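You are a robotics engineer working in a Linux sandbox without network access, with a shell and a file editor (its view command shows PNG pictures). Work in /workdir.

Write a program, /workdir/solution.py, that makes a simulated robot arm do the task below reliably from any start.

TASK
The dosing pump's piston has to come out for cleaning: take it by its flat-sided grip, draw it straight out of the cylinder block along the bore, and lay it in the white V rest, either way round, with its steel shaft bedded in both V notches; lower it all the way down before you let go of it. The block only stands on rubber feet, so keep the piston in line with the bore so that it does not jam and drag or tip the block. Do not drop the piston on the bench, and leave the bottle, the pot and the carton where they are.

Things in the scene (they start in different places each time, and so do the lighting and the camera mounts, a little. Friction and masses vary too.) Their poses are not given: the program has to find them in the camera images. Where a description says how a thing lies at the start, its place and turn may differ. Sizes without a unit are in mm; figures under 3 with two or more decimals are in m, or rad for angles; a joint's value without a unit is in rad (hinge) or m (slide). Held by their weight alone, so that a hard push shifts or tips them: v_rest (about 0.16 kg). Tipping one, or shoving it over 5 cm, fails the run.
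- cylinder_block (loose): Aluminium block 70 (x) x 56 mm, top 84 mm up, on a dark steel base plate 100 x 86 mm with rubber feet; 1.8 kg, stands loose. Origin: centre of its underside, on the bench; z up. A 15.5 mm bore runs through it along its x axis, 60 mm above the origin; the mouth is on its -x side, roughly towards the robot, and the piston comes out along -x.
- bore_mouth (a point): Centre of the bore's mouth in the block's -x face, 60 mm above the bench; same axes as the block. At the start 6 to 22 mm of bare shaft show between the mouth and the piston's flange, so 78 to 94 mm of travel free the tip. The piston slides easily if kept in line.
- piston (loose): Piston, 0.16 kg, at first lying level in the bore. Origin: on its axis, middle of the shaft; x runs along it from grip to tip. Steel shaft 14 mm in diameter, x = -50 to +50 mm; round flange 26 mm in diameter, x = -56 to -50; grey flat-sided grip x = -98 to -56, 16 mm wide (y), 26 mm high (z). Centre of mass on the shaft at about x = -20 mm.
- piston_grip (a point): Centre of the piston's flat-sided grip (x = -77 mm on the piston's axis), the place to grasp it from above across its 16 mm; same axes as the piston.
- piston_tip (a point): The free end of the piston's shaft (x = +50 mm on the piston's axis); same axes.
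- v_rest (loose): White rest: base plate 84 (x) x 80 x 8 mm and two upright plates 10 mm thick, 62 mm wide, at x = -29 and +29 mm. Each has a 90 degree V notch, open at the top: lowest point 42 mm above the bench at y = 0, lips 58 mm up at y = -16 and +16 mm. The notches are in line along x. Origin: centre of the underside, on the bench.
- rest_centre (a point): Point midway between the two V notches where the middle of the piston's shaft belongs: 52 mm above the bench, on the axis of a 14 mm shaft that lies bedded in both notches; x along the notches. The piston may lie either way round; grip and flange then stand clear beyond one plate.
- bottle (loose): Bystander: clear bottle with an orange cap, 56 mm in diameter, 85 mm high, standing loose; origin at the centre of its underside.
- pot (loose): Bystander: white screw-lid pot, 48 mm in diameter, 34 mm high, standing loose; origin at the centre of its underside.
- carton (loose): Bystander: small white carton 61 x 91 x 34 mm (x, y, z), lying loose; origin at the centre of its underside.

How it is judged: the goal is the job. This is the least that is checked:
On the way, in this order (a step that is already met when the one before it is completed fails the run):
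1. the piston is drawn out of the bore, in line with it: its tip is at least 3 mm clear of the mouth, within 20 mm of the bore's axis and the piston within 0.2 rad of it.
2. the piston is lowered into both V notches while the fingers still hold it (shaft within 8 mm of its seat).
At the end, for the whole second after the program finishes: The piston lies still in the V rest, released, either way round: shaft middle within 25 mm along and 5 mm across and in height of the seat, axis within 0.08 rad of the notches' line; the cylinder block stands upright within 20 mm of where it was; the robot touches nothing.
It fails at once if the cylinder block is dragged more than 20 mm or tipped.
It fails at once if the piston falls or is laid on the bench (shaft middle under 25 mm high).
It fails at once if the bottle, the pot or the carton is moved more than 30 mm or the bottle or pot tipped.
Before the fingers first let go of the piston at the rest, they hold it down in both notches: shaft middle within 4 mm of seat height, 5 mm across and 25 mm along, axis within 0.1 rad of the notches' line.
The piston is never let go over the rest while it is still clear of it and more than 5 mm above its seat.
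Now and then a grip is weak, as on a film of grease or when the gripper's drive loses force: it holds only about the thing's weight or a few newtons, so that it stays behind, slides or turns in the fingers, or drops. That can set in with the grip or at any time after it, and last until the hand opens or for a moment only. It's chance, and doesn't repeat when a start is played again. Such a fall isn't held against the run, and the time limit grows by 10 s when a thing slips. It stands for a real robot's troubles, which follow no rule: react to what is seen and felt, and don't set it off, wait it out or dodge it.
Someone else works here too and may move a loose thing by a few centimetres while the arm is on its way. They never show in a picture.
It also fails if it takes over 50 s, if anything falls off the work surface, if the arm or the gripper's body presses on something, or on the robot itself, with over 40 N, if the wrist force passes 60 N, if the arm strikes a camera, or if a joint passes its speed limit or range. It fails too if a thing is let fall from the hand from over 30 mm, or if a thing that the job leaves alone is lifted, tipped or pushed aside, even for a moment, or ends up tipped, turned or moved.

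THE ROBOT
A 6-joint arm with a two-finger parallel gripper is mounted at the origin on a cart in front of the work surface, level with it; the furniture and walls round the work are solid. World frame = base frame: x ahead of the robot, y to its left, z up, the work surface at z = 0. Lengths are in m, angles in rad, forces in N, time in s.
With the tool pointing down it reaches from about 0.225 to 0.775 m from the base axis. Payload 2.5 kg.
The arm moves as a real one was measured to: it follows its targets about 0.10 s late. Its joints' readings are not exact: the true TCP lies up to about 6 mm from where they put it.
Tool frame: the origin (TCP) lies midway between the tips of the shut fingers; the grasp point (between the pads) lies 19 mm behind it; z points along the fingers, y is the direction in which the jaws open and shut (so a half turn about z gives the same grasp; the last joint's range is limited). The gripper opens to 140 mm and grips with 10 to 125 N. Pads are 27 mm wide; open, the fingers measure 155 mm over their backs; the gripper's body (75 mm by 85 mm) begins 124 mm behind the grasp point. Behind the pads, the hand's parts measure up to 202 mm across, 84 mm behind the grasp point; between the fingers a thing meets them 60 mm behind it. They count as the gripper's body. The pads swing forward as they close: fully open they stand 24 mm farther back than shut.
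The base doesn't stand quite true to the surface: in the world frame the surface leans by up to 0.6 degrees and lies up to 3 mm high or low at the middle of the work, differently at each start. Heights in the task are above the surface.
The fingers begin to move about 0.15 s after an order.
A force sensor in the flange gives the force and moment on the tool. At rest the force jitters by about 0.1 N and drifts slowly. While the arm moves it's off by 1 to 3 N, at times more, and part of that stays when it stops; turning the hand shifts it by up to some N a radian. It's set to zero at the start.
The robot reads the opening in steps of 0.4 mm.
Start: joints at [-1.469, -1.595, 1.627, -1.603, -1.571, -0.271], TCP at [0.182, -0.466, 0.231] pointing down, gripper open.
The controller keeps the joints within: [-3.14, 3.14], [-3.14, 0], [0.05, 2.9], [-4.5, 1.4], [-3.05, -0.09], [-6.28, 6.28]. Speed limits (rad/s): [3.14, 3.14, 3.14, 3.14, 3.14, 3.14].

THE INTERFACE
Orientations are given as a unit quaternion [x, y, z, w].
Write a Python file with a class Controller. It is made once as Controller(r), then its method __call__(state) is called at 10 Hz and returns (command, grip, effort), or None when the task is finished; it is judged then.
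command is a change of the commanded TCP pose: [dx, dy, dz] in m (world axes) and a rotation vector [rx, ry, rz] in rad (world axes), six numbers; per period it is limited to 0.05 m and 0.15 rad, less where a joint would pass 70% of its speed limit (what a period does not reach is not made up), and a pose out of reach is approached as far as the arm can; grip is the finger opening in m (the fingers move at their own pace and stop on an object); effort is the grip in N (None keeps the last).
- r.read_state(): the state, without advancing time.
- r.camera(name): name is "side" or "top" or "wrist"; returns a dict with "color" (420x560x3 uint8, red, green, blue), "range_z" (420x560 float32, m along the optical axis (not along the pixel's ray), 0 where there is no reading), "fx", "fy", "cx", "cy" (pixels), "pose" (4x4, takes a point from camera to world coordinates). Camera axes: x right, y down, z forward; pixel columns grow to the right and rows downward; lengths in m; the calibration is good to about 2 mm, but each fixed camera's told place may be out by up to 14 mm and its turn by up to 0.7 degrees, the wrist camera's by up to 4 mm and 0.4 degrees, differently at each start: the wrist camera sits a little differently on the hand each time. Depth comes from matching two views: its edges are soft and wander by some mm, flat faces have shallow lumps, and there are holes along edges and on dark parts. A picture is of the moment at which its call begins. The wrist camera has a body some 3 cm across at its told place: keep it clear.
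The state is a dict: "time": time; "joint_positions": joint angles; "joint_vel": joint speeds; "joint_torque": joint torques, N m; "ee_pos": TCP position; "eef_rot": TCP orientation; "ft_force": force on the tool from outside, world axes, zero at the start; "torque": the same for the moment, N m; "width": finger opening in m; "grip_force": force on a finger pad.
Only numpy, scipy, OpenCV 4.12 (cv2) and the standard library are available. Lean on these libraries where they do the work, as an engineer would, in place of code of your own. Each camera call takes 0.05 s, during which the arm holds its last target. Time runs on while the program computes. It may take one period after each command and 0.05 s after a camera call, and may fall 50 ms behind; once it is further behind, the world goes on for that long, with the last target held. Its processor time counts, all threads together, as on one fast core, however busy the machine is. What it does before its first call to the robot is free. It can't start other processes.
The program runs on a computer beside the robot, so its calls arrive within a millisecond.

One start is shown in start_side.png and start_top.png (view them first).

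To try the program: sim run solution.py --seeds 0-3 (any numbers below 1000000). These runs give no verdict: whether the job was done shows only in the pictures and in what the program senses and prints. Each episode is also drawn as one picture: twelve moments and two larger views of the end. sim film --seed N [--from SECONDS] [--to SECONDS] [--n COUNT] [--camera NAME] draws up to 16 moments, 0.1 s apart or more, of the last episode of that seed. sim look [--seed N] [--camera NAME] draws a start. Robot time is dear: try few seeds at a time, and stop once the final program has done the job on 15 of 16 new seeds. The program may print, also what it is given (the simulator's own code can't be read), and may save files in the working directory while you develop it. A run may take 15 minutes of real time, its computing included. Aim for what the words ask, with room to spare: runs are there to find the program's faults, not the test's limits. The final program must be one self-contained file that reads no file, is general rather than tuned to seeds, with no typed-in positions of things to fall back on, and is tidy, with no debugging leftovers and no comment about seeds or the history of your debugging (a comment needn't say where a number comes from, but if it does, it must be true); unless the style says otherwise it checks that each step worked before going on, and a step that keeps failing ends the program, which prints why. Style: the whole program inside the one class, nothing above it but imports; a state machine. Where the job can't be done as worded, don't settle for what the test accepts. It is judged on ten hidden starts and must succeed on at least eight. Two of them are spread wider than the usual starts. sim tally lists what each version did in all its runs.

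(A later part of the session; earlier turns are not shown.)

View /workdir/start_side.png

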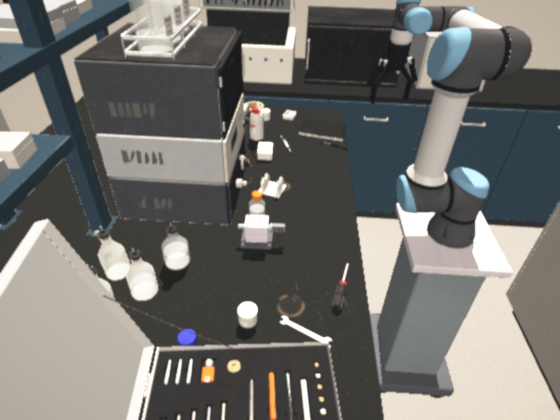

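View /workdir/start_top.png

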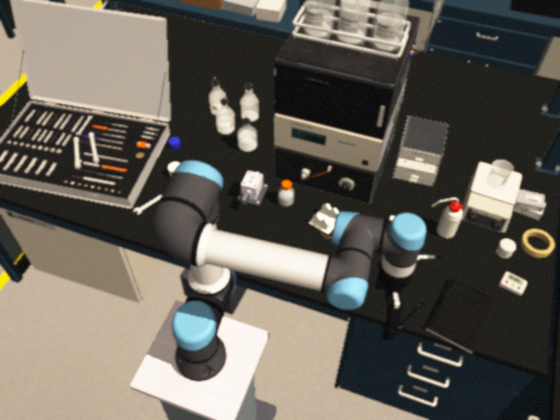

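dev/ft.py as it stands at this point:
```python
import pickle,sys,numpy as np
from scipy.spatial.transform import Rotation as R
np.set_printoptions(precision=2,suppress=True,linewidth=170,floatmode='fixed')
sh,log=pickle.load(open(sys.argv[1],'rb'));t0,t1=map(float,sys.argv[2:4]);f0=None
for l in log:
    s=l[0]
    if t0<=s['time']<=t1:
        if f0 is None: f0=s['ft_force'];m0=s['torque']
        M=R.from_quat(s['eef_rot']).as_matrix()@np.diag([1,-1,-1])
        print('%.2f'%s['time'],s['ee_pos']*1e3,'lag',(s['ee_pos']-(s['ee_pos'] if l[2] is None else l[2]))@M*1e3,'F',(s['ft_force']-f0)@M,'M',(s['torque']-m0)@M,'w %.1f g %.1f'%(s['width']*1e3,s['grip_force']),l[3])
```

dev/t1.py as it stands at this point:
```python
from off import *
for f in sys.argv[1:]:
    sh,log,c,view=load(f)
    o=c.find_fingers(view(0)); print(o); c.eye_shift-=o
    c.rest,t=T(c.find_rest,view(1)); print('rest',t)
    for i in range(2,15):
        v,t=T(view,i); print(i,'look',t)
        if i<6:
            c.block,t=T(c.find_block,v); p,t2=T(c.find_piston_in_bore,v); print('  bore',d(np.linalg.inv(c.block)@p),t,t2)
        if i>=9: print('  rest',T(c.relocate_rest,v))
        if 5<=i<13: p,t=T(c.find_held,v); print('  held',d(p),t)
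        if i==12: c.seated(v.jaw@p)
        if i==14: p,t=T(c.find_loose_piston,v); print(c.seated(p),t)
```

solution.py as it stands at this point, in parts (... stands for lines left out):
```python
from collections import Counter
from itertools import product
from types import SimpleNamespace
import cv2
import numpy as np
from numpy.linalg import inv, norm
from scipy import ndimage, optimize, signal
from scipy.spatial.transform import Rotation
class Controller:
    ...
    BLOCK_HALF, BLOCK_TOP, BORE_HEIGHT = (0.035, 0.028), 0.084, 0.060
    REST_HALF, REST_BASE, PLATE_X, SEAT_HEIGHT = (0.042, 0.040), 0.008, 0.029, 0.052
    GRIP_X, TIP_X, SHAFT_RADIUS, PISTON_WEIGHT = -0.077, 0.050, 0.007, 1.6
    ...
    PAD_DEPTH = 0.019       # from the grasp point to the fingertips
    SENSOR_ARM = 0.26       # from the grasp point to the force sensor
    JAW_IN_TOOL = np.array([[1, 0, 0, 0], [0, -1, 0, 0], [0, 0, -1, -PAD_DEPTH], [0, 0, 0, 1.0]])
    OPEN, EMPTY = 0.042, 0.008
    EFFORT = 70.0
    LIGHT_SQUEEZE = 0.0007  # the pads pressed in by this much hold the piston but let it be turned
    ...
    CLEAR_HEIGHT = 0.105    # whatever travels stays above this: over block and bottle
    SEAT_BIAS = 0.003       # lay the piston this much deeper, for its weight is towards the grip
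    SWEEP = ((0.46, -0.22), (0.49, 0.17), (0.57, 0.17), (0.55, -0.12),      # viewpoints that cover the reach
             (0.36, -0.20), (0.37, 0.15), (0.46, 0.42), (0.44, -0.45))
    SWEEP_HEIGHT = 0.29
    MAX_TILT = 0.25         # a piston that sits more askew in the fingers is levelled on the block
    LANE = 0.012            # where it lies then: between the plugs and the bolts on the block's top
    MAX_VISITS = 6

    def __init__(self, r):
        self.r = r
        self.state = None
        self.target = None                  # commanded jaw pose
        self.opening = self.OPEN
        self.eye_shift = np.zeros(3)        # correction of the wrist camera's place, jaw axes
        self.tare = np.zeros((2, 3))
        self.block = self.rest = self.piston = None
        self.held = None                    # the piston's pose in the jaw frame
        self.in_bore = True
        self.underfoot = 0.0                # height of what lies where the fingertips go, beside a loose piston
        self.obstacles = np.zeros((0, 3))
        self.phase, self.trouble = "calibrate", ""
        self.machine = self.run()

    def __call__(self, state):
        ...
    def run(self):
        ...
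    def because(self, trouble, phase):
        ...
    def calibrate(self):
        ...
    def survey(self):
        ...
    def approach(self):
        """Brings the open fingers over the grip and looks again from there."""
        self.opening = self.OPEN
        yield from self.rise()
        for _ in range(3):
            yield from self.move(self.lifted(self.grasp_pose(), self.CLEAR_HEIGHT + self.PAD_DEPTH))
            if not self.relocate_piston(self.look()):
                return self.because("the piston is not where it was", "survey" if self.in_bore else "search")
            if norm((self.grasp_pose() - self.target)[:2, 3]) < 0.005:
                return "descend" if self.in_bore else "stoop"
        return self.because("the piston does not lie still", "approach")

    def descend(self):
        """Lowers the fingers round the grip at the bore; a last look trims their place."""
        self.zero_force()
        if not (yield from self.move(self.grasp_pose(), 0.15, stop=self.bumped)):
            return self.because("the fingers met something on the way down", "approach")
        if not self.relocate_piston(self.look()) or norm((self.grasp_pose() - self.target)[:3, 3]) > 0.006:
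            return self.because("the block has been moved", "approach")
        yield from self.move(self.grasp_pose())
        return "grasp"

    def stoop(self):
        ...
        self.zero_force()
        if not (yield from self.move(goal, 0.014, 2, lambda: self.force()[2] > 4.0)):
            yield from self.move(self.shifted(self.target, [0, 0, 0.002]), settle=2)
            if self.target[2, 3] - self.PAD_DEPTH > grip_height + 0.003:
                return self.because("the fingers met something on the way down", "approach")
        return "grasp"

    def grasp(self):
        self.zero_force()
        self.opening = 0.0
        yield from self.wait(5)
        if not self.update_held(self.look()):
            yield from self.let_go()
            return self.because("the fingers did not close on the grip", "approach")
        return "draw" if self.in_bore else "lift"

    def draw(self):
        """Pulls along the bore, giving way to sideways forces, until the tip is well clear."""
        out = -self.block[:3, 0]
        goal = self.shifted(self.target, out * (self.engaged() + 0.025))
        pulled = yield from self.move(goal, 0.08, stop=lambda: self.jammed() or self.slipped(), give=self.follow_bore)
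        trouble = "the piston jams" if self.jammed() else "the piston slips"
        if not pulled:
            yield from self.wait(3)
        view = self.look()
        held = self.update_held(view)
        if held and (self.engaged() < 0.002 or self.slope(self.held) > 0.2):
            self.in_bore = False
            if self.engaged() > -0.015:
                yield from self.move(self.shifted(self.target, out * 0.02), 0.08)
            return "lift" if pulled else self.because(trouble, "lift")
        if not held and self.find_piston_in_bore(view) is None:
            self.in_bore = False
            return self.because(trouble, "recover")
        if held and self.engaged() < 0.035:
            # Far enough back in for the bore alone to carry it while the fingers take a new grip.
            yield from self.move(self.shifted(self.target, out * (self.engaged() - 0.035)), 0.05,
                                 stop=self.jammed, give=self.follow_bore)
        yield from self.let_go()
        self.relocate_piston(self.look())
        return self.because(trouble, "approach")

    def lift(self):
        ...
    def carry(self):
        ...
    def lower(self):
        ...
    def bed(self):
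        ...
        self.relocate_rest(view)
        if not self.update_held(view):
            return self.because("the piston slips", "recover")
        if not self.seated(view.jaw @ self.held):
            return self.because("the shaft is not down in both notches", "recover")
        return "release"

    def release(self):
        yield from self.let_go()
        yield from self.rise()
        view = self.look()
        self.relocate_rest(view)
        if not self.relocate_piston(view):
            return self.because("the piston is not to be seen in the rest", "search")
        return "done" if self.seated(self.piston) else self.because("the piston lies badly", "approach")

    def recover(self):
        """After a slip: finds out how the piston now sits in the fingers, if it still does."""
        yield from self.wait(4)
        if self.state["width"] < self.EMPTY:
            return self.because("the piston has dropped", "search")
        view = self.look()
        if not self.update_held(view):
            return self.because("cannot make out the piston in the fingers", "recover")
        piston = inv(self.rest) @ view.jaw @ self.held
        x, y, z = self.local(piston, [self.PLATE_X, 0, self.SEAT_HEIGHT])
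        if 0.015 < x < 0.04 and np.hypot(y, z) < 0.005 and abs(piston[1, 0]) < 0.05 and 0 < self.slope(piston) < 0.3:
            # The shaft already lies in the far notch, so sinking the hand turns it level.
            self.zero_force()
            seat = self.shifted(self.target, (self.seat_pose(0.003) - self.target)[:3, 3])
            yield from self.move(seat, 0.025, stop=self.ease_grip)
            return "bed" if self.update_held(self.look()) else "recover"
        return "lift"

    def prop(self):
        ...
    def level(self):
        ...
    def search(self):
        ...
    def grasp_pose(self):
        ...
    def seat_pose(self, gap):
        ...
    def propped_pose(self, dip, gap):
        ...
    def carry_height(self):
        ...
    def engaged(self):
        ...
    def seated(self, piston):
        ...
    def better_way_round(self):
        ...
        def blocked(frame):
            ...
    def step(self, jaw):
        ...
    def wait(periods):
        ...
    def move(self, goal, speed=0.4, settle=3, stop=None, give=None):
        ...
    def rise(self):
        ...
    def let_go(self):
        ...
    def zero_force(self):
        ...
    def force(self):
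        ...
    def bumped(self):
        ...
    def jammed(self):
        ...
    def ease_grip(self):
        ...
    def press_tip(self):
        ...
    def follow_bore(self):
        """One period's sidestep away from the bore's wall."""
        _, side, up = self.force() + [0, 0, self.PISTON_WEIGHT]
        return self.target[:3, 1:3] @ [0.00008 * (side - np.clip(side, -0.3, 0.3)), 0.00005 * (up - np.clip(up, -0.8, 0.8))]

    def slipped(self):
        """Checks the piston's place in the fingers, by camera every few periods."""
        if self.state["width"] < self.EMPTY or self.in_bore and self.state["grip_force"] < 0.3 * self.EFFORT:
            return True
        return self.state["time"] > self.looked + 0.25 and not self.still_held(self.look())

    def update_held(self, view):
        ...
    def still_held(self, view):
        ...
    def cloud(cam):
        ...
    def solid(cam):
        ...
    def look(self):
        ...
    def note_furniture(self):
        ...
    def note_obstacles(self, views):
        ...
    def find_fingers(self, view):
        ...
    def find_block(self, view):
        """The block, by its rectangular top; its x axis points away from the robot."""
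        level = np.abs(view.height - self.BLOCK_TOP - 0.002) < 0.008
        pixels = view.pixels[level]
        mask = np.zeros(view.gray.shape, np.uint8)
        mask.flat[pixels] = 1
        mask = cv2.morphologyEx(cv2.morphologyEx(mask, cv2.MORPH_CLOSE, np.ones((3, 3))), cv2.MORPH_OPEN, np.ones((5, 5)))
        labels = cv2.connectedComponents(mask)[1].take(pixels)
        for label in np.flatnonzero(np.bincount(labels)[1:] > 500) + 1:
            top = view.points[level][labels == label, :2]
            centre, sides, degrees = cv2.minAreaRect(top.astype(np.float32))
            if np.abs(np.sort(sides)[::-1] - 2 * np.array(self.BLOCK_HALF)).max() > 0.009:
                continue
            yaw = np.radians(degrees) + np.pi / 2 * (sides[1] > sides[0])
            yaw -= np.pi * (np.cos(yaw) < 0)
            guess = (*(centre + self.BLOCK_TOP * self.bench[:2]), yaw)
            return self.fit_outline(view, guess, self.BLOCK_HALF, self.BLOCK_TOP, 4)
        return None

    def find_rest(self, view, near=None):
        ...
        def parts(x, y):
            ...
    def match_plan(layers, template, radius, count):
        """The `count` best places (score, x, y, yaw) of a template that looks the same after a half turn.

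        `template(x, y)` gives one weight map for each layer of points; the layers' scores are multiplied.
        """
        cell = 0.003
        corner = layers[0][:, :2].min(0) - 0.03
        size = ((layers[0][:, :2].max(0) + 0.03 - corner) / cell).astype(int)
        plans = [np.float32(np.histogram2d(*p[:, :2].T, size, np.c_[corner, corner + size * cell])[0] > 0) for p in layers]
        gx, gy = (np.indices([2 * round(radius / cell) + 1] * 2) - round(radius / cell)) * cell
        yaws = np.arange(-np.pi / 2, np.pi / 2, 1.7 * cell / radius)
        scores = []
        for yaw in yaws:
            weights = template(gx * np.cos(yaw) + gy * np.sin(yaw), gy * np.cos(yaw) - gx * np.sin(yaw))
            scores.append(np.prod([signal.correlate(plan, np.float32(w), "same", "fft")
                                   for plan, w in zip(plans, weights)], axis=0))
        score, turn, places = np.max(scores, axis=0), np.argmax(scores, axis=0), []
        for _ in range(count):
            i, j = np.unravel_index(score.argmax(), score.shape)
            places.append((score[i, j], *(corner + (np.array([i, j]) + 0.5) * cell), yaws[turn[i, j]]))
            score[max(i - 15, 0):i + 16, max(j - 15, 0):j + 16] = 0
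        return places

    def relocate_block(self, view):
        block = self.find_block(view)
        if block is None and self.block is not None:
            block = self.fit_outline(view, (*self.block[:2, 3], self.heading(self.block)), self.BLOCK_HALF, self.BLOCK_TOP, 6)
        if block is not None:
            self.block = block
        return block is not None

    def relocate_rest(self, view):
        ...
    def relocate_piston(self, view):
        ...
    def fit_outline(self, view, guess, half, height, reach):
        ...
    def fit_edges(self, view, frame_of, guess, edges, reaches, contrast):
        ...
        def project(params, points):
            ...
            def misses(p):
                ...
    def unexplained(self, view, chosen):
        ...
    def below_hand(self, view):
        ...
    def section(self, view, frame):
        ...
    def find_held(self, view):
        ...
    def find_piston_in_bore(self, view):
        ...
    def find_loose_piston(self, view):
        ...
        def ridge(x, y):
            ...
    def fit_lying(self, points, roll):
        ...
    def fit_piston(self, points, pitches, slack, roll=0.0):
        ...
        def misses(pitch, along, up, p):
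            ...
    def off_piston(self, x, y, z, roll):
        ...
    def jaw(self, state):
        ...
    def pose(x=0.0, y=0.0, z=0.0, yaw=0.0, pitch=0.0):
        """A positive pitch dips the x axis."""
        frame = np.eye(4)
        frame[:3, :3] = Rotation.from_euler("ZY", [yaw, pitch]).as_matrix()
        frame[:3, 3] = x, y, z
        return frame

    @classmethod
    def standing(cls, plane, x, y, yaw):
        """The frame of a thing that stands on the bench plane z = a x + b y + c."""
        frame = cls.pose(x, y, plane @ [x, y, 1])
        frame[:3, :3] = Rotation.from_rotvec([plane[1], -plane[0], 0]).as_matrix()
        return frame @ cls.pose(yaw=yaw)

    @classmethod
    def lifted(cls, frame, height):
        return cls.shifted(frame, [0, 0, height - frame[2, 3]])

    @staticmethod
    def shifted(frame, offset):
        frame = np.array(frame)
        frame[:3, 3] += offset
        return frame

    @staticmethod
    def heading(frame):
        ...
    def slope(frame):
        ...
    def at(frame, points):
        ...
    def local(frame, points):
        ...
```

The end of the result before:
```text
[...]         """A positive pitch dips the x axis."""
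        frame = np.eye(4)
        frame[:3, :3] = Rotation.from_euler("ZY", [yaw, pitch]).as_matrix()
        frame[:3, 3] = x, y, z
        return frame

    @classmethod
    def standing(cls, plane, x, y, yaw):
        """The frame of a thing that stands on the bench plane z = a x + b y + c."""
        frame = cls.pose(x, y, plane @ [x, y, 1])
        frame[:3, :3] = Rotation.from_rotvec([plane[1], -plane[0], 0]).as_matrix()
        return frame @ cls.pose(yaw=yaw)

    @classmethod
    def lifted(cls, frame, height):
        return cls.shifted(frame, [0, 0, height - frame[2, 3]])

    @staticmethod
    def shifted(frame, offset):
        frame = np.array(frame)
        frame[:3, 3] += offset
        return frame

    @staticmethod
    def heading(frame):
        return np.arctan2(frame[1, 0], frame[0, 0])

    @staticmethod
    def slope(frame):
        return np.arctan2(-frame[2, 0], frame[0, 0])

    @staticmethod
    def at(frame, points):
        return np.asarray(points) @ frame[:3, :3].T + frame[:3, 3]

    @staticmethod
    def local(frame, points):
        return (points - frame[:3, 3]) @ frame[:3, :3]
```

```bash
cd /workdir; python3 dev/ft.py data/r25305_2481.pkl 9.3 11.2; echo; python3 dev/ft.py data/r25279_2478.pkl 13 16.3; sed -n 296,470p solution.py
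```

```text
9.41 [454.60 196.66  39.89] lag [13.39  0.01  0.01] F [0.00 0.00 0.00] M [0.00 0.00 0.00] w 14.4 g 40.5 draw
9.51 [447.86 195.80  39.93] lag [14.28 -0.00 -0.04] F [-0.08 -0.45  0.27] M [0.04 0.08 0.02] w 14.7 g 38.1 draw
9.61 [440.39 194.86  40.04] lag [14.36  0.00 -0.02] F [-0.03 -0.22  0.31] M [0.04 0.07 0.03] w 14.7 g 38.1 draw
9.76 [432.07 193.81  40.18] lag [13.37 -0.00  0.01] F [ 0.25 -0.14  0.26] M [ 0.07 -0.01  0.05] w 14.7 g 38.1 draw
9.86 [425.24 192.97  40.21] lag [13.52 -0.01 -0.03] F [ 0.28 -0.47 -0.28] M [0.10 0.06 0.06] w 14.7 g 38.1 draw
9.96 [418.00 192.08  40.30] lag [12.79 -0.01 -0.03] F [-0.40  0.59 -0.07] M [0.10 0.06 0.06] w 14.7 g 38.1 draw
10.11 [410.44 191.13  40.44] lag [11.13 -0.02  0.01] F [-0.09 -0.23  0.26] M [ 0.10 -0.01  0.05] w 14.7 g 38.0 draw
10.21 [404.60 190.35  40.46] lag [10.48 -0.02 -0.04] F [-0.52 -1.21 -0.24] M [-0.22  0.10 -0.08] w 14.7 g 37.7 draw
10.31 [398.78 189.57  40.48] lag [-0.01 -0.00 -0.00] F [-0.68 -1.50 -0.29] M [-0.25  0.21 -0.08] w 13.2 g 74.7 draw
10.46 [395.48 189.17  40.53] lag [-3.33  0.05  0.01] F [-1.16 -0.98 -0.23] M [-0.25  0.30 -0.08] w 13.2 g 74.7 draw
10.56 [398.12 189.47  40.49] lag [-0.68 -0.01  0.00] F [-1.05 -1.24 -0.53] M [-0.25  0.15 -0.11] w 13.2 g 74.7 draw
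10.66 [398.58 189.53  40.37] lag [-0.21 -0.02 -0.11] F [-1.11 -1.18 -0.18] M [-0.26  0.22 -0.11] w 13.2 g 74.7 draw
10.76 [398.64 189.55  40.37] lag [ 2.77 -0.00 -0.11] F [-1.12 -1.44 -0.06] M [-0.27  0.22 -0.08] w 13.2 g 74.7 draw
10.91 [397.91 189.44  40.38] lag [ 9.11 -0.01 -0.10] F [-0.95 -1.02  0.15] M [-0.26  0.18 -0.10] w 13.2 g 74.7 draw
11.01 [394.31 188.94  40.40] lag [12.55 -0.02 -0.13] F [-0.18 -1.17 -0.48] M [-0.26  0.11 -0.09] w 13.2 g 74.7 draw
11.11 [387.87 188.08  40.49] lag [ 8.98 -0.01 -0.12] F [-1.32 -1.46 -0.43] M [-0.26  0.18 -0.09] w 13.2 g 74.7 draw

13.04 [456.97   7.76  28.55] lag [-0.00 -0.00 -0.01] F [0.00 0.00 0.00] M [0.00 0.00 0.00] w 42.0 g 0.0 descend
13.14 [456.98   7.75  28.57] lag [ 0.00 -0.01  0.01] F [-0.21 -0.03 -0.22] M [0.02 0.00 0.01] w 42.0 g 0.0 grasp
13.24 [456.97   7.76  28.56] lag [-0.00 -0.00 -0.00] F [-0.15  0.02 -0.21] M [-0.01  0.01  0.01] w 42.0 g 0.0 grasp
13.34 [456.98   7.76  28.57] lag [ 0.00 -0.01  0.01] F [-0.09 -0.12 -0.28] M [ 0.01 -0.01  0.01] w 32.1 g 0.0 grasp
13.44 [456.96   7.84  28.56] lag [-0.01  0.08 -0.00] F [-1.19  0.61  1.22] M [0.23 0.17 0.09] w 13.6 g 70.1 grasp
13.54 [456.97   7.83  28.60] lag [-0.00  0.07  0.04] F [-1.29  0.48  1.25] M [0.23 0.18 0.09] w 13.6 g 70.1 grasp
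13.64 [456.97   7.84  28.59] lag [ 1.19  0.04 -0.07] F [-1.15  0.68  1.08] M [0.22 0.18 0.08] w 13.6 g 70.1 draw
13.79 [456.82   7.83  28.69] lag [ 4.51 -0.00 -0.05] F [1.25 0.48 0.35] M [ 0.22 -0.57  0.08] w 13.6 g 70.1 draw
13.89 [455.18   7.80  28.74] lag [ 8.27 -0.02 -0.01] F [ 0.85  0.34 -0.93] M [ 0.17 -0.28  0.06] w 13.6 g 70.0 draw
13.99 [451.35   7.74  28.69] lag [11.23  0.01 -0.07] F [ 0.71  0.48 -2.04] M [ 0.06 -0.00  0.03] w 13.6 g 69.9 draw
14.14 [445.25   7.60  28.68] lag [12.67  0.01 -0.10] F [ 0.99 -0.15 -2.41] M [0.01 0.02 0.03] w 13.6 g 69.9 draw
14.24 [438.92   7.45  28.68] lag [13.88  0.02 -0.13] F [ 0.13 -0.05 -2.20] M [0.02 0.09 0.02] w 13.6 g 69.9 draw
14.34 [431.53   7.29  28.71] lag [13.28  0.04 -0.13] F [ 0.56 -0.15 -2.31] M [0.01 0.13 0.04] w 13.6 g 69.9 draw
14.49 [423.50   7.08  28.81] lag [10.65  0.02 -0.08] F [ 1.04 -0.03 -2.10] M [0.00 0.05 0.01] w 13.6 g 69.9 draw
14.59 [417.61   6.95  28.78] lag [ 8.23  0.03 -0.13] F [-0.14 -0.10 -2.22] M [0.04 0.13 0.03] w 13.6 g 69.9 draw
14.69 [412.59   6.84  28.81] lag [ 4.40  0.05 -0.13] F [-0.04  0.22 -2.04] M [-0.00  0.19  0.02] w 13.6 g 69.9 draw
14.84 [409.12   6.75  28.87] lag [ 0.93  0.03 -0.09] F [ 0.22  0.02 -2.33] M [0.02 0.13 0.02] w 13.6 g 69.9 draw
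14.94 [408.21   6.75  28.84] lag [ 0.01  0.05 -0.12] F [-0.31  0.23 -2.23] M [0.01 0.14 0.01] w 13.6 g 69.9 draw
15.04 [408.05   6.73  28.84] lag [-0.14  0.05 -0.12] F [ 0.23  0.28 -2.25] M [0.00 0.12 0.02] w 13.6 g 69.9 draw
15.14 [408.04   6.73  28.83] lag [-0.14  0.01 -3.02] F [ 0.16  0.29 -2.08] M [0.02 0.12 0.02] w 13.6 g 69.9 lift
15.29 [407.91   6.76  29.50] lag [ -0.23  -0.05 -10.59] F [-0.15  0.18 -2.67] M [0.02 0.12 0.01] w 13.6 g 69.9 lift
15.39 [407.81   6.80  33.32] lag [ -0.27  -0.12 -19.11] F [-0.08 -0.36 -3.49] M [0.04 0.12 0.01] w 13.6 g 69.9 lift
15.49 [407.88   6.77  41.85] lag [ -0.17  -0.21 -25.13] F [ 0.09  0.12 -3.02] M [ 0.03  0.09 -0.01] w 13.6 g 69.9 lift
15.59 [408.01   6.74  54.16] lag [ -0.04  -0.27 -27.36] F [-0.33  0.31 -2.85] M [0.04 0.10 0.00] w 13.6 g 69.9 lift
15.69 [408.19   6.68  68.44] lag [  0.12  -0.31 -25.43] F [-0.35 -0.30 -1.69] M [ 0.03 -0.00 -0.00] w 13.6 g 67.2 lift
15.79 [408.22   6.68  82.42] lag [  0.12  -0.25 -19.68] F [ 0.23 -0.30 -1.92] M [0.01 0.09 0.00] w 13.2 g 71.2 lift
15.89 [408.28   6.66  94.07] lag [  0.13  -0.16 -10.93] F [ 0.10  0.32 -2.26] M [ 0.04  0.08 -0.01] w 13.2 g 71.2 lift
15.99 [408.30   6.65 101.56] lag [ 0.12 -0.08 -3.44] F [ 0.08  0.37 -1.76] M [ 0.02  0.06 -0.02] w 13.2 g 71.2 lift
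16.09 [408.21   6.68 104.45] lag [ 0.02 -0.02 -0.56] F [ 0.13 -0.10 -2.51] M [ 0.03  0.10 -0.00] w 13.2 g 71.2 lift
16.19 [408.09   6.72 104.85] lag [ 0.98  3.04 -0.19] F [ 0.01  0.14 -2.38] M [ 0.01  0.10 -0.00] w 13.2 g 71.2 carry
            if self.ease_grip() or self.opening > 0 or touching > 3:
                yield from self.wait(2)
                return "level"
            yield self.step(self.shifted(self.target, [0, 0, -0.0008]))
        # A weak grip lets a shallow piston turn without any force worth feeling.
        if self.update_held(self.look()) and self.slope(self.held) < 1.0:
            return "level"
        return self.because("the tip does not meet the block", "recover")

    def level(self):
        """Sinks the hand until the piston has turned level and lies on the block, and takes a new grip there."""
        for _ in range(12):
            dip = self.slope(self.held)
            goal = self.propped_pose(max(dip - 0.2, 0.0), 0.0)
            if dip > 0.8:
                # Only friction keeps a steep piston's tip in place, so it is held down by feel.
                goal = self.shifted(self.target, (goal - self.propped_pose(dip, 0.0))[:3, 3])
            turned = yield from self.move(goal, 0.08, 1 if dip > 0.2 else 3, self.ease_grip,
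                                          self.press_tip if dip > 0.8 else None)
            view = self.look()
            if not self.update_held(view):
                return self.because("the piston slips", "recover")
            tip = self.local(self.block, self.at(view.jaw @ self.held, [self.TIP_X, 0, 0]))
            if not turned or tip[0] < 0.006 - self.BLOCK_HALF[0]:
                return self.because("the piston will not turn in the fingers", "lift")
            if dip <= 0.2:
                break
        self.piston = self.jaw(self.state) @ self.held
        lying = inv(self.block) @ self.piston
        if abs(self.slope(lying)) > 0.08 or abs(lying[2, 3] - self.BLOCK_TOP - self.SHAFT_RADIUS) > 0.005 or lying[0, 3] < -0.008:
            return self.because("the piston does not lie safely on the block", "lift")
        self.opening = self.state["width"] + 0.014      # still close enough to keep it from rolling
        yield from self.wait(3)
        yield from self.move(self.shifted(self.target, self.at(self.piston, [self.GRIP_X, 0, 0]) - self.target[:3, 3]), 0.08, 2)
        return "grasp"

    def search(self):
        """Looks for a fallen piston from above, first where the hand is and then round about."""
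        self.opening, self.held = self.OPEN, None
        yield from self.rise()
        x, y = self.at(self.target, [0.05, 0, 0])[:2]
        for dx, dy in ((-0.09, 0), (-0.19, 0), (0.02, -0.15), (0.02, 0.15), (-0.15, 0.25), (-0.15, -0.3)):
            yield from self.move(self.pose(np.clip(x + dx, 0.27, 0.55), y + dy, self.SWEEP_HEIGHT))
            view = self.look()
            self.relocate_rest(view)
            if self.relocate_piston(view):
                return "approach"
        return self.because("cannot find the piston", "failed")

    # ---------------------------------------------------------------- planning

    def grasp_pose(self):
        """Jaw pose on the grip: square to the bore, or else near upright with the fingertips off the bench."""
        grip = self.at(self.piston, [self.GRIP_X, 0, 0])
        if self.in_bore:
            along, _, height = self.local(self.block, grip)
            return self.block @ self.pose(along, 0, height)
        foot = self.standing(self.bench, *grip[:2], self.heading(self.piston))
        pitch = np.clip(self.slope(inv(foot) @ self.piston), -0.35, 0.1)
        lowest = self.underfoot + self.PAD_DEPTH + 0.003 + 0.0135 * abs(pitch)
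        return foot @ self.pose(z=max(self.local(foot, grip)[2], lowest), pitch=pitch)

    def seat_pose(self, gap):
        """Jaw pose that holds the piston `gap` above its seat."""
        return self.rest @ self.pose(self.SEAT_BIAS, 0, self.SEAT_HEIGHT + gap) @ inv(self.held)

    def propped_pose(self, dip, gap):
        """Jaw pose in which the piston slopes down by `dip`, its tip `gap` above the block's top.

        While the piston is steep its tip stays put, for pushed forward it would jam; then it slides on
        until the piston's weight is over the block.
        """
        x = np.interp(dip, (0.0, 0.6, 1.6), (self.TIP_X + 0.003, -0.022, -0.010))
        tip = self.pose(x, self.LANE, self.BLOCK_TOP + self.SHAFT_RADIUS * np.cos(dip) + gap, pitch=dip)
        return self.block @ self.pose(*(tip @ self.pose(-self.TIP_X) @ inv(self.held))[:3, 3])

    def carry_height(self):
        return self.CLEAR_HEIGHT + max(self.PAD_DEPTH, self.SHAFT_RADIUS - self.at(self.held, [self.TIP_X, 0, 0])[2])

    def engaged(self):
        """Length of the held shaft that is still inside the bore."""
        tip = self.at(self.jaw(self.state) @ self.held, [self.TIP_X, 0, 0])
        return self.local(self.block, tip)[0] + self.BLOCK_HALF[0]

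    def seated(self, piston):
        relative = inv(self.rest) @ piston
        x, y, z = relative[:3, 3]
        inwards = x * np.sign(relative[0, 0])
        return (-0.008 < inwards < 0.018 and abs(y) < 0.004 and abs(z - self.SEAT_HEIGHT) < 0.003
                and norm(relative[1:3, 0]) < 0.05)

    def better_way_round(self):
        """The rest's frame, turned half round if the hand is hemmed in at this end but not at the other."""
        def blocked(frame):
            x, y, z = self.local(frame @ self.pose(self.GRIP_X), self.obstacles).T
            fingers = (np.abs(x) < 0.025) & (np.abs(y) < np.interp(z, (0.06, 0.14), (0.034, 0.08))) & (z > 0.03) & (z < 0.2)
            wrist = (np.hypot(x, y) < 0.10) & (z > 0.2)
            return np.count_nonzero(fingers | wrist) > 10

        turned = self.rest @ self.pose(yaw=np.pi)
        return turned if blocked(self.rest) and not blocked(turned) else self.rest

    # ---------------------------------------------------------- motion and feel

    def step(self, jaw):
        """The command that takes the arm's target to the given jaw pose."""
        old, new = self.target @ inv(self.JAW_IN_TOOL), jaw @ inv(self.JAW_IN_TOOL)
        self.target = jaw
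        return np.r_[(new - old)[:3, 3], Rotation.from_matrix(new[:3, :3] @ old[:3, :3].T).as_rotvec()]

    @staticmethod
    def wait(periods):
        for _ in range(periods):
            yield np.zeros(6)

    def move(self, goal, speed=0.4, settle=3, stop=None, give=None):
        """Moves smoothly in a straight line. False if `stop` cut it short; `give` bends the path."""
        start, shift = self.target, np.zeros(3)
        path = (goal - start)[:3, 3]
        turn = Rotation.from_matrix(goal[:3, :3] @ start[:3, :3].T).as_rotvec()
        if abs(turn[2]) > 1.5 and abs(self.state["joint_positions"][5] - turn[2]) > 4.8:
            turn *= 1 - 2 * np.pi / norm(turn)      # the long way round keeps the last joint in range
        periods = int(np.ceil(5 * np.pi * max(norm(path) / speed, norm(turn) / 1.3, 0.1)))
        for share in (1 - np.cos(np.linspace(0, np.pi, periods + 1)[1:])) / 2:
            if give:
                shift = np.clip(shift + give(), -0.003, 0.003)
            jaw = self.shifted(start, share * path + shift)
            jaw[:3, :3] = Rotation.from_rotvec(share * turn).as_matrix() @ start[:3, :3]
            yield self.step(jaw)
            if stop and stop():
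                yield self.step(self.shifted(self.target, np.clip((self.jaw(self.state) - self.target)[:3, 3], -0.02, 0.02)))
                return False
        yield from self.wait(settle)
        error = self.jaw(self.state) - self.target
        if settle >= 3 and (norm(error[:3, 3]) > 0.003 or norm(error[:3, :3]) > 0.03):
            # The arm's own limits have trimmed some commands: carry on from where it is.
            yield from self.wait(2)
            self.target = self.jaw(self.state)
        return True

    def rise(self):
        height = self.CLEAR_HEIGHT + self.PAD_DEPTH
        if self.target[2, 3] < height - 0.005:
            yield from self.move(self.lifted(self.target, height), 0.2, settle=2)

    def let_go(self):
        self.opening, self.held = self.OPEN, None
        yield from self.wait(5)

    def zero_force(self):
        self.tare = np.array([self.state["ft_force"], self.state["torque"]])

    def force(self):
        """Force on the hand in jaw axes; the sideways part from the moment, which is steadier."""
        force, moment = (np.array([self.state["ft_force"], self.state["torque"]]) - self.tare) @ self.target[:3, :3]
        return np.array([force[0], moment[0] / self.SENSOR_ARM, force[2]])

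    def bumped(self):
        return norm(self.force()) > 9.0

    def jammed(self):
        return norm(self.force()[:2]) > 8.0

    def ease_grip(self):
        """Lightens the grip if the piston resists being turned in it. True if the force is too high even so."""
        if self.force()[2] > 5.0:
            self.opening = (0.016 if self.state["width"] < 0.02 else 0.026) - self.LIGHT_SQUEEZE
        return norm(self.force()) > 20.0

    def press_tip(self):
        return np.array([0, 0, np.clip(0.00012 * (self.force()[2] - 7.0), -0.0004, 0.001)])

    def follow_bore(self):
        """One period's sidestep away from the bore's wall."""
        _, side, up = self.force() + [0, 0, self.PISTON_WEIGHT]
```

```bash
cd /workdir; python3 - <<'E'
s=open('solution.py').read()
def rep(a,b):
    global s
    assert s.count(a)==1,a
    s=s.replace(a,b)
rep("< 0.3 * self.EFFORT","< 0.75 * self.EFFORT")
rep("""        if held and (self.engaged() < 0.002 or self.slope(self.held) > 0.2):
            self.in_bore = False
            if self.engaged() > -0.015:
                yield from self.move(self.shifted(self.target, out * 0.02), 0.08)
""","""        if held and (self.engaged() < 0.008 or self.slope(self.held) > 0.2):
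            self.in_bore = False
            if self.engaged() > -0.015:
                yield from self.move(self.shifted(self.target, out * (self.engaged() + 0.025)), 0.08)
""")
rep("""        self.relocate_piston(self.look())
        return self.because(trouble, "approach")
""","""        return self.because(trouble, "descend" if self.relocate_piston(self.look()) else "approach")
""")
rep('"""Lowers the fingers round the grip at the bore; a last look trims their place."""','"""Puts the fingers round the grip at the bore; a last look trims their place."""')
rep("MAX_VISITS = 6","MAX_VISITS = 7          # a state entered more often than this ends the program")
rep("""        self.block = self.rest = self.piston = None
""","""        self.bench = np.zeros(3)            # the plane z = a x + b y + c, as last seen
        self.looked = 0.0                   # time of the last wrist picture
        self.block = self.rest = self.piston = None
""")
rep("""        if abs(self.slope(lying)) > 0.08 or abs(lying[2, 3] - self.BLOCK_TOP - self.SHAFT_RADIUS) > 0.005 or lying[0, 3] < -0.008:
""","""        gap = lying[2, 3] - self.BLOCK_TOP - self.SHAFT_RADIUS
        if abs(self.slope(lying)) > 0.08 or abs(gap) > 0.005 or lying[0, 3] < -0.008:
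""")
rep("""        yield from self.move(self.shifted(self.target, self.at(self.piston, [self.GRIP_X, 0, 0]) - self.target[:3, 3]), 0.08, 2)
""","""        yield from self.move(self.placed(self.target, self.at(self.piston, [self.GRIP_X, 0, 0])), 0.08, 2)
""")
rep("""            seat = self.shifted(self.target, (self.seat_pose(0.003) - self.target)[:3, 3])
            yield from self.move(seat, 0.025, stop=self.ease_grip)
""","""            yield from self.move(self.placed(self.target, self.seat_pose(0.003)[:3, 3]), 0.025, stop=self.ease_grip)
""")
rep("""    @classmethod
    def lifted(""","""    @classmethod
    def placed(cls, frame, position):
        return cls.shifted(frame, position - frame[:3, 3])

    @classmethod
    def lifted(""")
rep("""                yield self.step(self.shifted(self.target, np.clip((self.jaw(self.state) - self.target)[:3, 3], -0.02, 0.02)))
""","""                lag = (self.target - self.jaw(self.state))[:3, 3]
                yield self.step(self.shifted(self.target, -np.clip(lag, -0.025, 0.025)))
""")
rep("""            fingers = (np.abs(x) < 0.025) & (np.abs(y) < np.interp(z, (0.06, 0.14), (0.034, 0.08))) & (z > 0.03) & (z < 0.2)
""","""            half_width = np.interp(z, (0.06, 0.14), (0.034, 0.08))
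            fingers = (np.abs(x) < 0.025) & (np.abs(y) < half_width) & (z > 0.03)
""")
rep("""        plans = [np.float32(np.histogram2d(*p[:, :2].T, size, np.c_[corner, corner + size * cell])[0] > 0) for p in layers]
""","""        bounds = np.c_[corner, corner + size * cell]
        plans = [np.float32(np.histogram2d(*points[:, :2].T, size, bounds)[0] > 0) for points in layers]
""")
rep("""            block = self.fit_outline(view, (*self.block[:2, 3], self.heading(self.block)), self.BLOCK_HALF, self.BLOCK_TOP, 6)
""","""            last = (*self.block[:2, 3], self.heading(self.block))
            block = self.fit_outline(view, last, self.BLOCK_HALF, self.BLOCK_TOP, 6)
""")
rep("""        return self.target[:3, 1:3] @ [0.00008 * (side - np.clip(side, -0.3, 0.3)), 0.00005 * (up - np.clip(up, -0.8, 0.8))]
""","""        side, up = side - np.clip(side, -0.3, 0.3), up - np.clip(up, -0.8, 0.8)
        return self.target[:3, 1:3] @ [0.00008 * side, 0.00005 * up]
""")
rep("""        mask = cv2.morphologyEx(cv2.morphologyEx(mask, cv2.MORPH_CLOSE, np.ones((3, 3))), cv2.MORPH_OPEN, np.ones((5, 5)))
""","""        mask = cv2.morphologyEx(mask, cv2.MORPH_CLOSE, np.ones((3, 3)))
        mask = cv2.morphologyEx(mask, cv2.MORPH_OPEN, np.ones((5, 5)))
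""")
rep("""    def press_tip(self):
""","""    def press_tip(self):
        \"\"\"One period's correction that keeps the tip pressed on its support.\"\"\"
""")
rep("""    def grasp(self):
""","""    def grasp(self):
        \"\"\"Closes the fingers and measures how the piston sits in them.\"\"\"
""")
rep("""    def release(self):
""","""    def release(self):
        \"\"\"Lets go, rises and checks that the piston has stayed in its seat.\"\"\"
""")
rep("""        \"\"\"Checks the piston's place in the fingers, by camera every few periods.\"\"\"""","""        \"\"\"Watches the grip: by the fingers' own readings, and by camera every few periods.\"\"\"""")
open('solution.py','w').write(s)
E
awk 'length>120{print FILENAME": "FNR": "length}' solution.py; python3 dev/t1.py data/r22590*.pkl | tail -3; rm -f data/r25*; sim run solution.py --seeds 100-103
```

```text
solution.py: 497: 122
14 look 45
  rest (True, 334)
True 324
seed 100: ran (21.86 s, 0.31 s of it while the program computed)
  peaks (forces smoothed over 0.04 s; joint_speed as a share of its limit): {'wrist_N': 4.96, 'joint_speed': 0.4}
  printed:
    The piston lies in the rest.
seed 101: ran (20.39 s, 0.34 s of it while the program computed)
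  peaks (forces smoothed over 0.04 s; joint_speed as a share of its limit): {'wrist_N': 3.78, 'joint_speed': 0.29}
  printed:
    The piston lies in the rest.
seed 102: ran (23.6 s, 0.3 s of it while the program computed)
  peaks (forces smoothed over 0.04 s; joint_speed as a share of its limit): {'wrist_N': 3.84, 'joint_speed': 0.31}; upsets: ['v_rest was moved 26 mm at 15.6 s']
  printed:
    8.8 s, draw: the piston slips
    The piston lies in the rest.
seed 103: ran (23.26 s, 0.31 s of it while the program computed)
  peaks (forces smoothed over 0.04 s; joint_speed as a share of its limit): {'wrist_N': 5.56, 'joint_speed': 0.31}; upsets: ['v_rest was moved 18 mm at 15.4 s']
  printed:
    9.0 s, draw: the piston slips
    The piston lies in the rest.
seed 100 drawn, picture: /workdir/pics/film_32_100.png
seed 101 drawn, picture: /workdir/pics/film_32_101.png
seed 102 drawn, picture: /workdir/pics/film_32_102.png
seed 103 drawn, picture: /workdir/pics/film_32_103.png
4 run
```

View /workdir/pics/film_32_103.png

```bash
cd /workdir; sed -n 470,560p solution.py; sim film --seed 102 --from 7.4 --to 10.4 --n 16 --camera wrist
```

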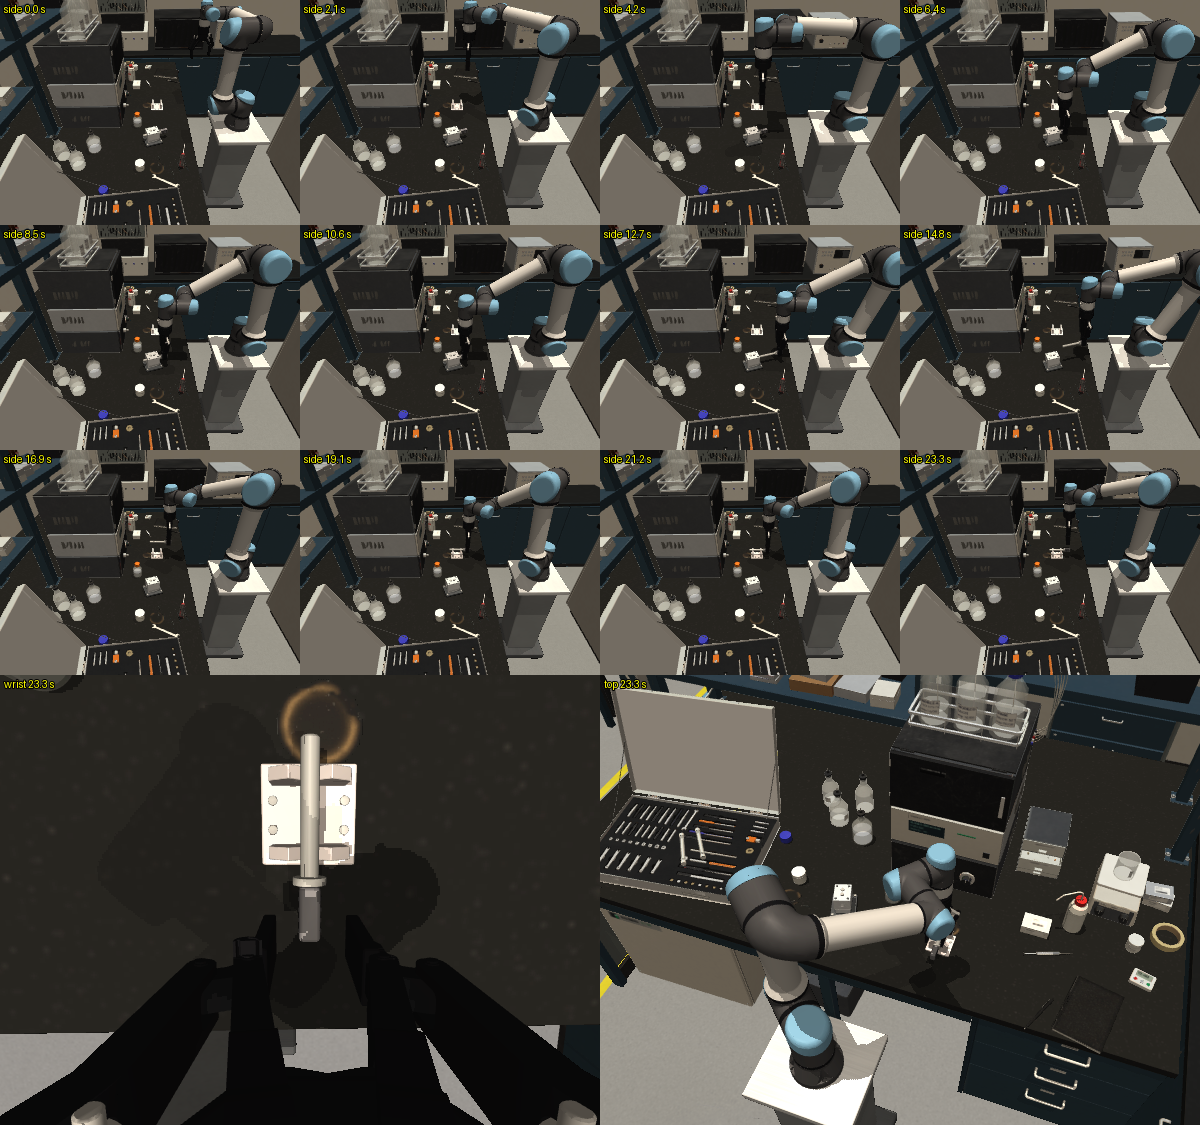

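```text
    def press_tip(self):
        """One period's correction that keeps the tip pressed on its support."""
        return np.array([0, 0, np.clip(0.00012 * (self.force()[2] - 7.0), -0.0004, 0.001)])

    def follow_bore(self):
        """One period's sidestep away from the bore's wall."""
        _, side, up = self.force() + [0, 0, self.PISTON_WEIGHT]
        side, up = side - np.clip(side, -0.3, 0.3), up - np.clip(up, -0.8, 0.8)
        return self.target[:3, 1:3] @ [0.00008 * side, 0.00005 * up]

    def slipped(self):
        """Watches the grip: by the fingers' own readings, and by camera every few periods."""
        if self.state["width"] < self.EMPTY or self.in_bore and self.state["grip_force"] < 0.75 * self.EFFORT:
            return True
        return self.state["time"] > self.looked + 0.25 and not self.still_held(self.look())

    def update_held(self, view):
        held = self.find_held(view)
        if held is not None:
            self.held = held
        return held is not None

    def still_held(self, view):
        held = self.find_held(view)
        if held is None:
            return False
        change = inv(self.held) @ held
        return norm(self.at(change, [self.GRIP_X, 0, 0]) - [self.GRIP_X, 0, 0]) < 0.005 and abs(self.slope(change)) < 0.06

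    # -------------------------------------------------------------- perception

    @staticmethod
    def cloud(cam):
        """World points of a picture, and the flat indices of their pixels."""
        depth = cam["range_z"]
        rows, cols = np.indices(depth.shape, np.float32, sparse=True)
        points = np.dstack([np.float32((cols - cam["cx"]) / cam["fx"]) * depth,
                            np.float32((rows - cam["cy"]) / cam["fy"]) * depth, depth])
        pixels = np.flatnonzero(depth)
        return cv2.transform(points, cam["pose"][:3]).reshape(-1, 3).take(pixels, axis=0), pixels

    @staticmethod
    def solid(cam):
        """Mask of the pixels whose depth is not smeared across an edge."""
        depth, box = cam["range_z"], np.ones((3, 3))
        depth = np.where(depth > 0, depth, cv2.dilate(depth, box))
        return cv2.morphologyEx(depth, cv2.MORPH_GRADIENT, box) < 0.035 * depth

    def look(self):
        """A wrist picture with its points and their heights above the bench."""
        state = self.r.read_state()
        cam = dict(self.r.camera("wrist"))
        jaw = self.jaw(state)
        cam["pose"] = self.shifted(cam["pose"], jaw[:3, :3] @ self.eye_shift)
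        points, pixels = self.cloud(cam)
        low = points[::31][np.abs(points[::31, 2]) < 0.025]
        basis = np.c_[low[:, :2], np.ones(len(low))]
        plane = np.array([0, 0, np.median(low[:, 2]) if len(low) else 0])
        for tolerance in (0.008, 0.004, 0.002, 0.002):
            on = np.abs(basis @ plane - low[:, 2]) < tolerance
            if on.sum() > 100:
                plane = np.linalg.lstsq(basis[on], low[on, 2], rcond=None)[0]
        self.bench, self.looked = plane, state["time"]
        return SimpleNamespace(cam=cam, jaw=jaw, width=state["width"], points=points, pixels=pixels,
                               height=points @ np.float32([*-plane[:2], 1]) - np.float32(plane[2]),
                               gray=cv2.cvtColor(cam["color"], cv2.COLOR_RGB2GRAY).astype(np.float32))

    def note_furniture(self):
        """Keeps the tall things in the overview picture, leaving out the arm itself."""
        cam = self.r.camera("top")
        points, pixels = self.cloud(cam)
        points = points[self.solid(cam).take(pixels) & (points[:, 2] > 0.2)][::3]
        arm = self.pose(yaw=np.arctan2(self.target[1, 3], self.target[0, 3]))
        self.obstacles = points[np.abs(self.local(arm, points)[:, 1]) > 0.35]

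    def note_obstacles(self, views):
        """Adds what stands on the bench, apart from the rest and the piston."""
        points = np.vstack([view.points[self.below_hand(view) & (view.height > 0.025)][::3] for view in views])
        x, y, _ = self.local(self.piston, points).T
        on_piston = (x > -0.11) & (x < -0.04) & (np.abs(y) < 0.02)
        on_rest = norm(points[:, :2] - self.rest[:2, 3], axis=1) < 0.06
        self.obstacles = np.vstack([self.obstacles, points[~on_piston & ~on_rest]])

    def find_fingers(self, view):
        """How far from their true place the camera sees the fingertips."""
        half = view.width / 2
        z = 0.024 * (view.width / 0.14) ** 1.5 - self.PAD_DEPTH
        edges = []
        for side in (-1, 1):
            edges.append(((0.011, side * half, z), (-0.011, side * half, z), (0, side, 0)))
            edges.append(((0.0135, side * (half + 0.0015), z), (0.0135, side * (half + 0.006), z), (-1, 0, 0)))
picture: /workdir/pics/part_2_102.png
```

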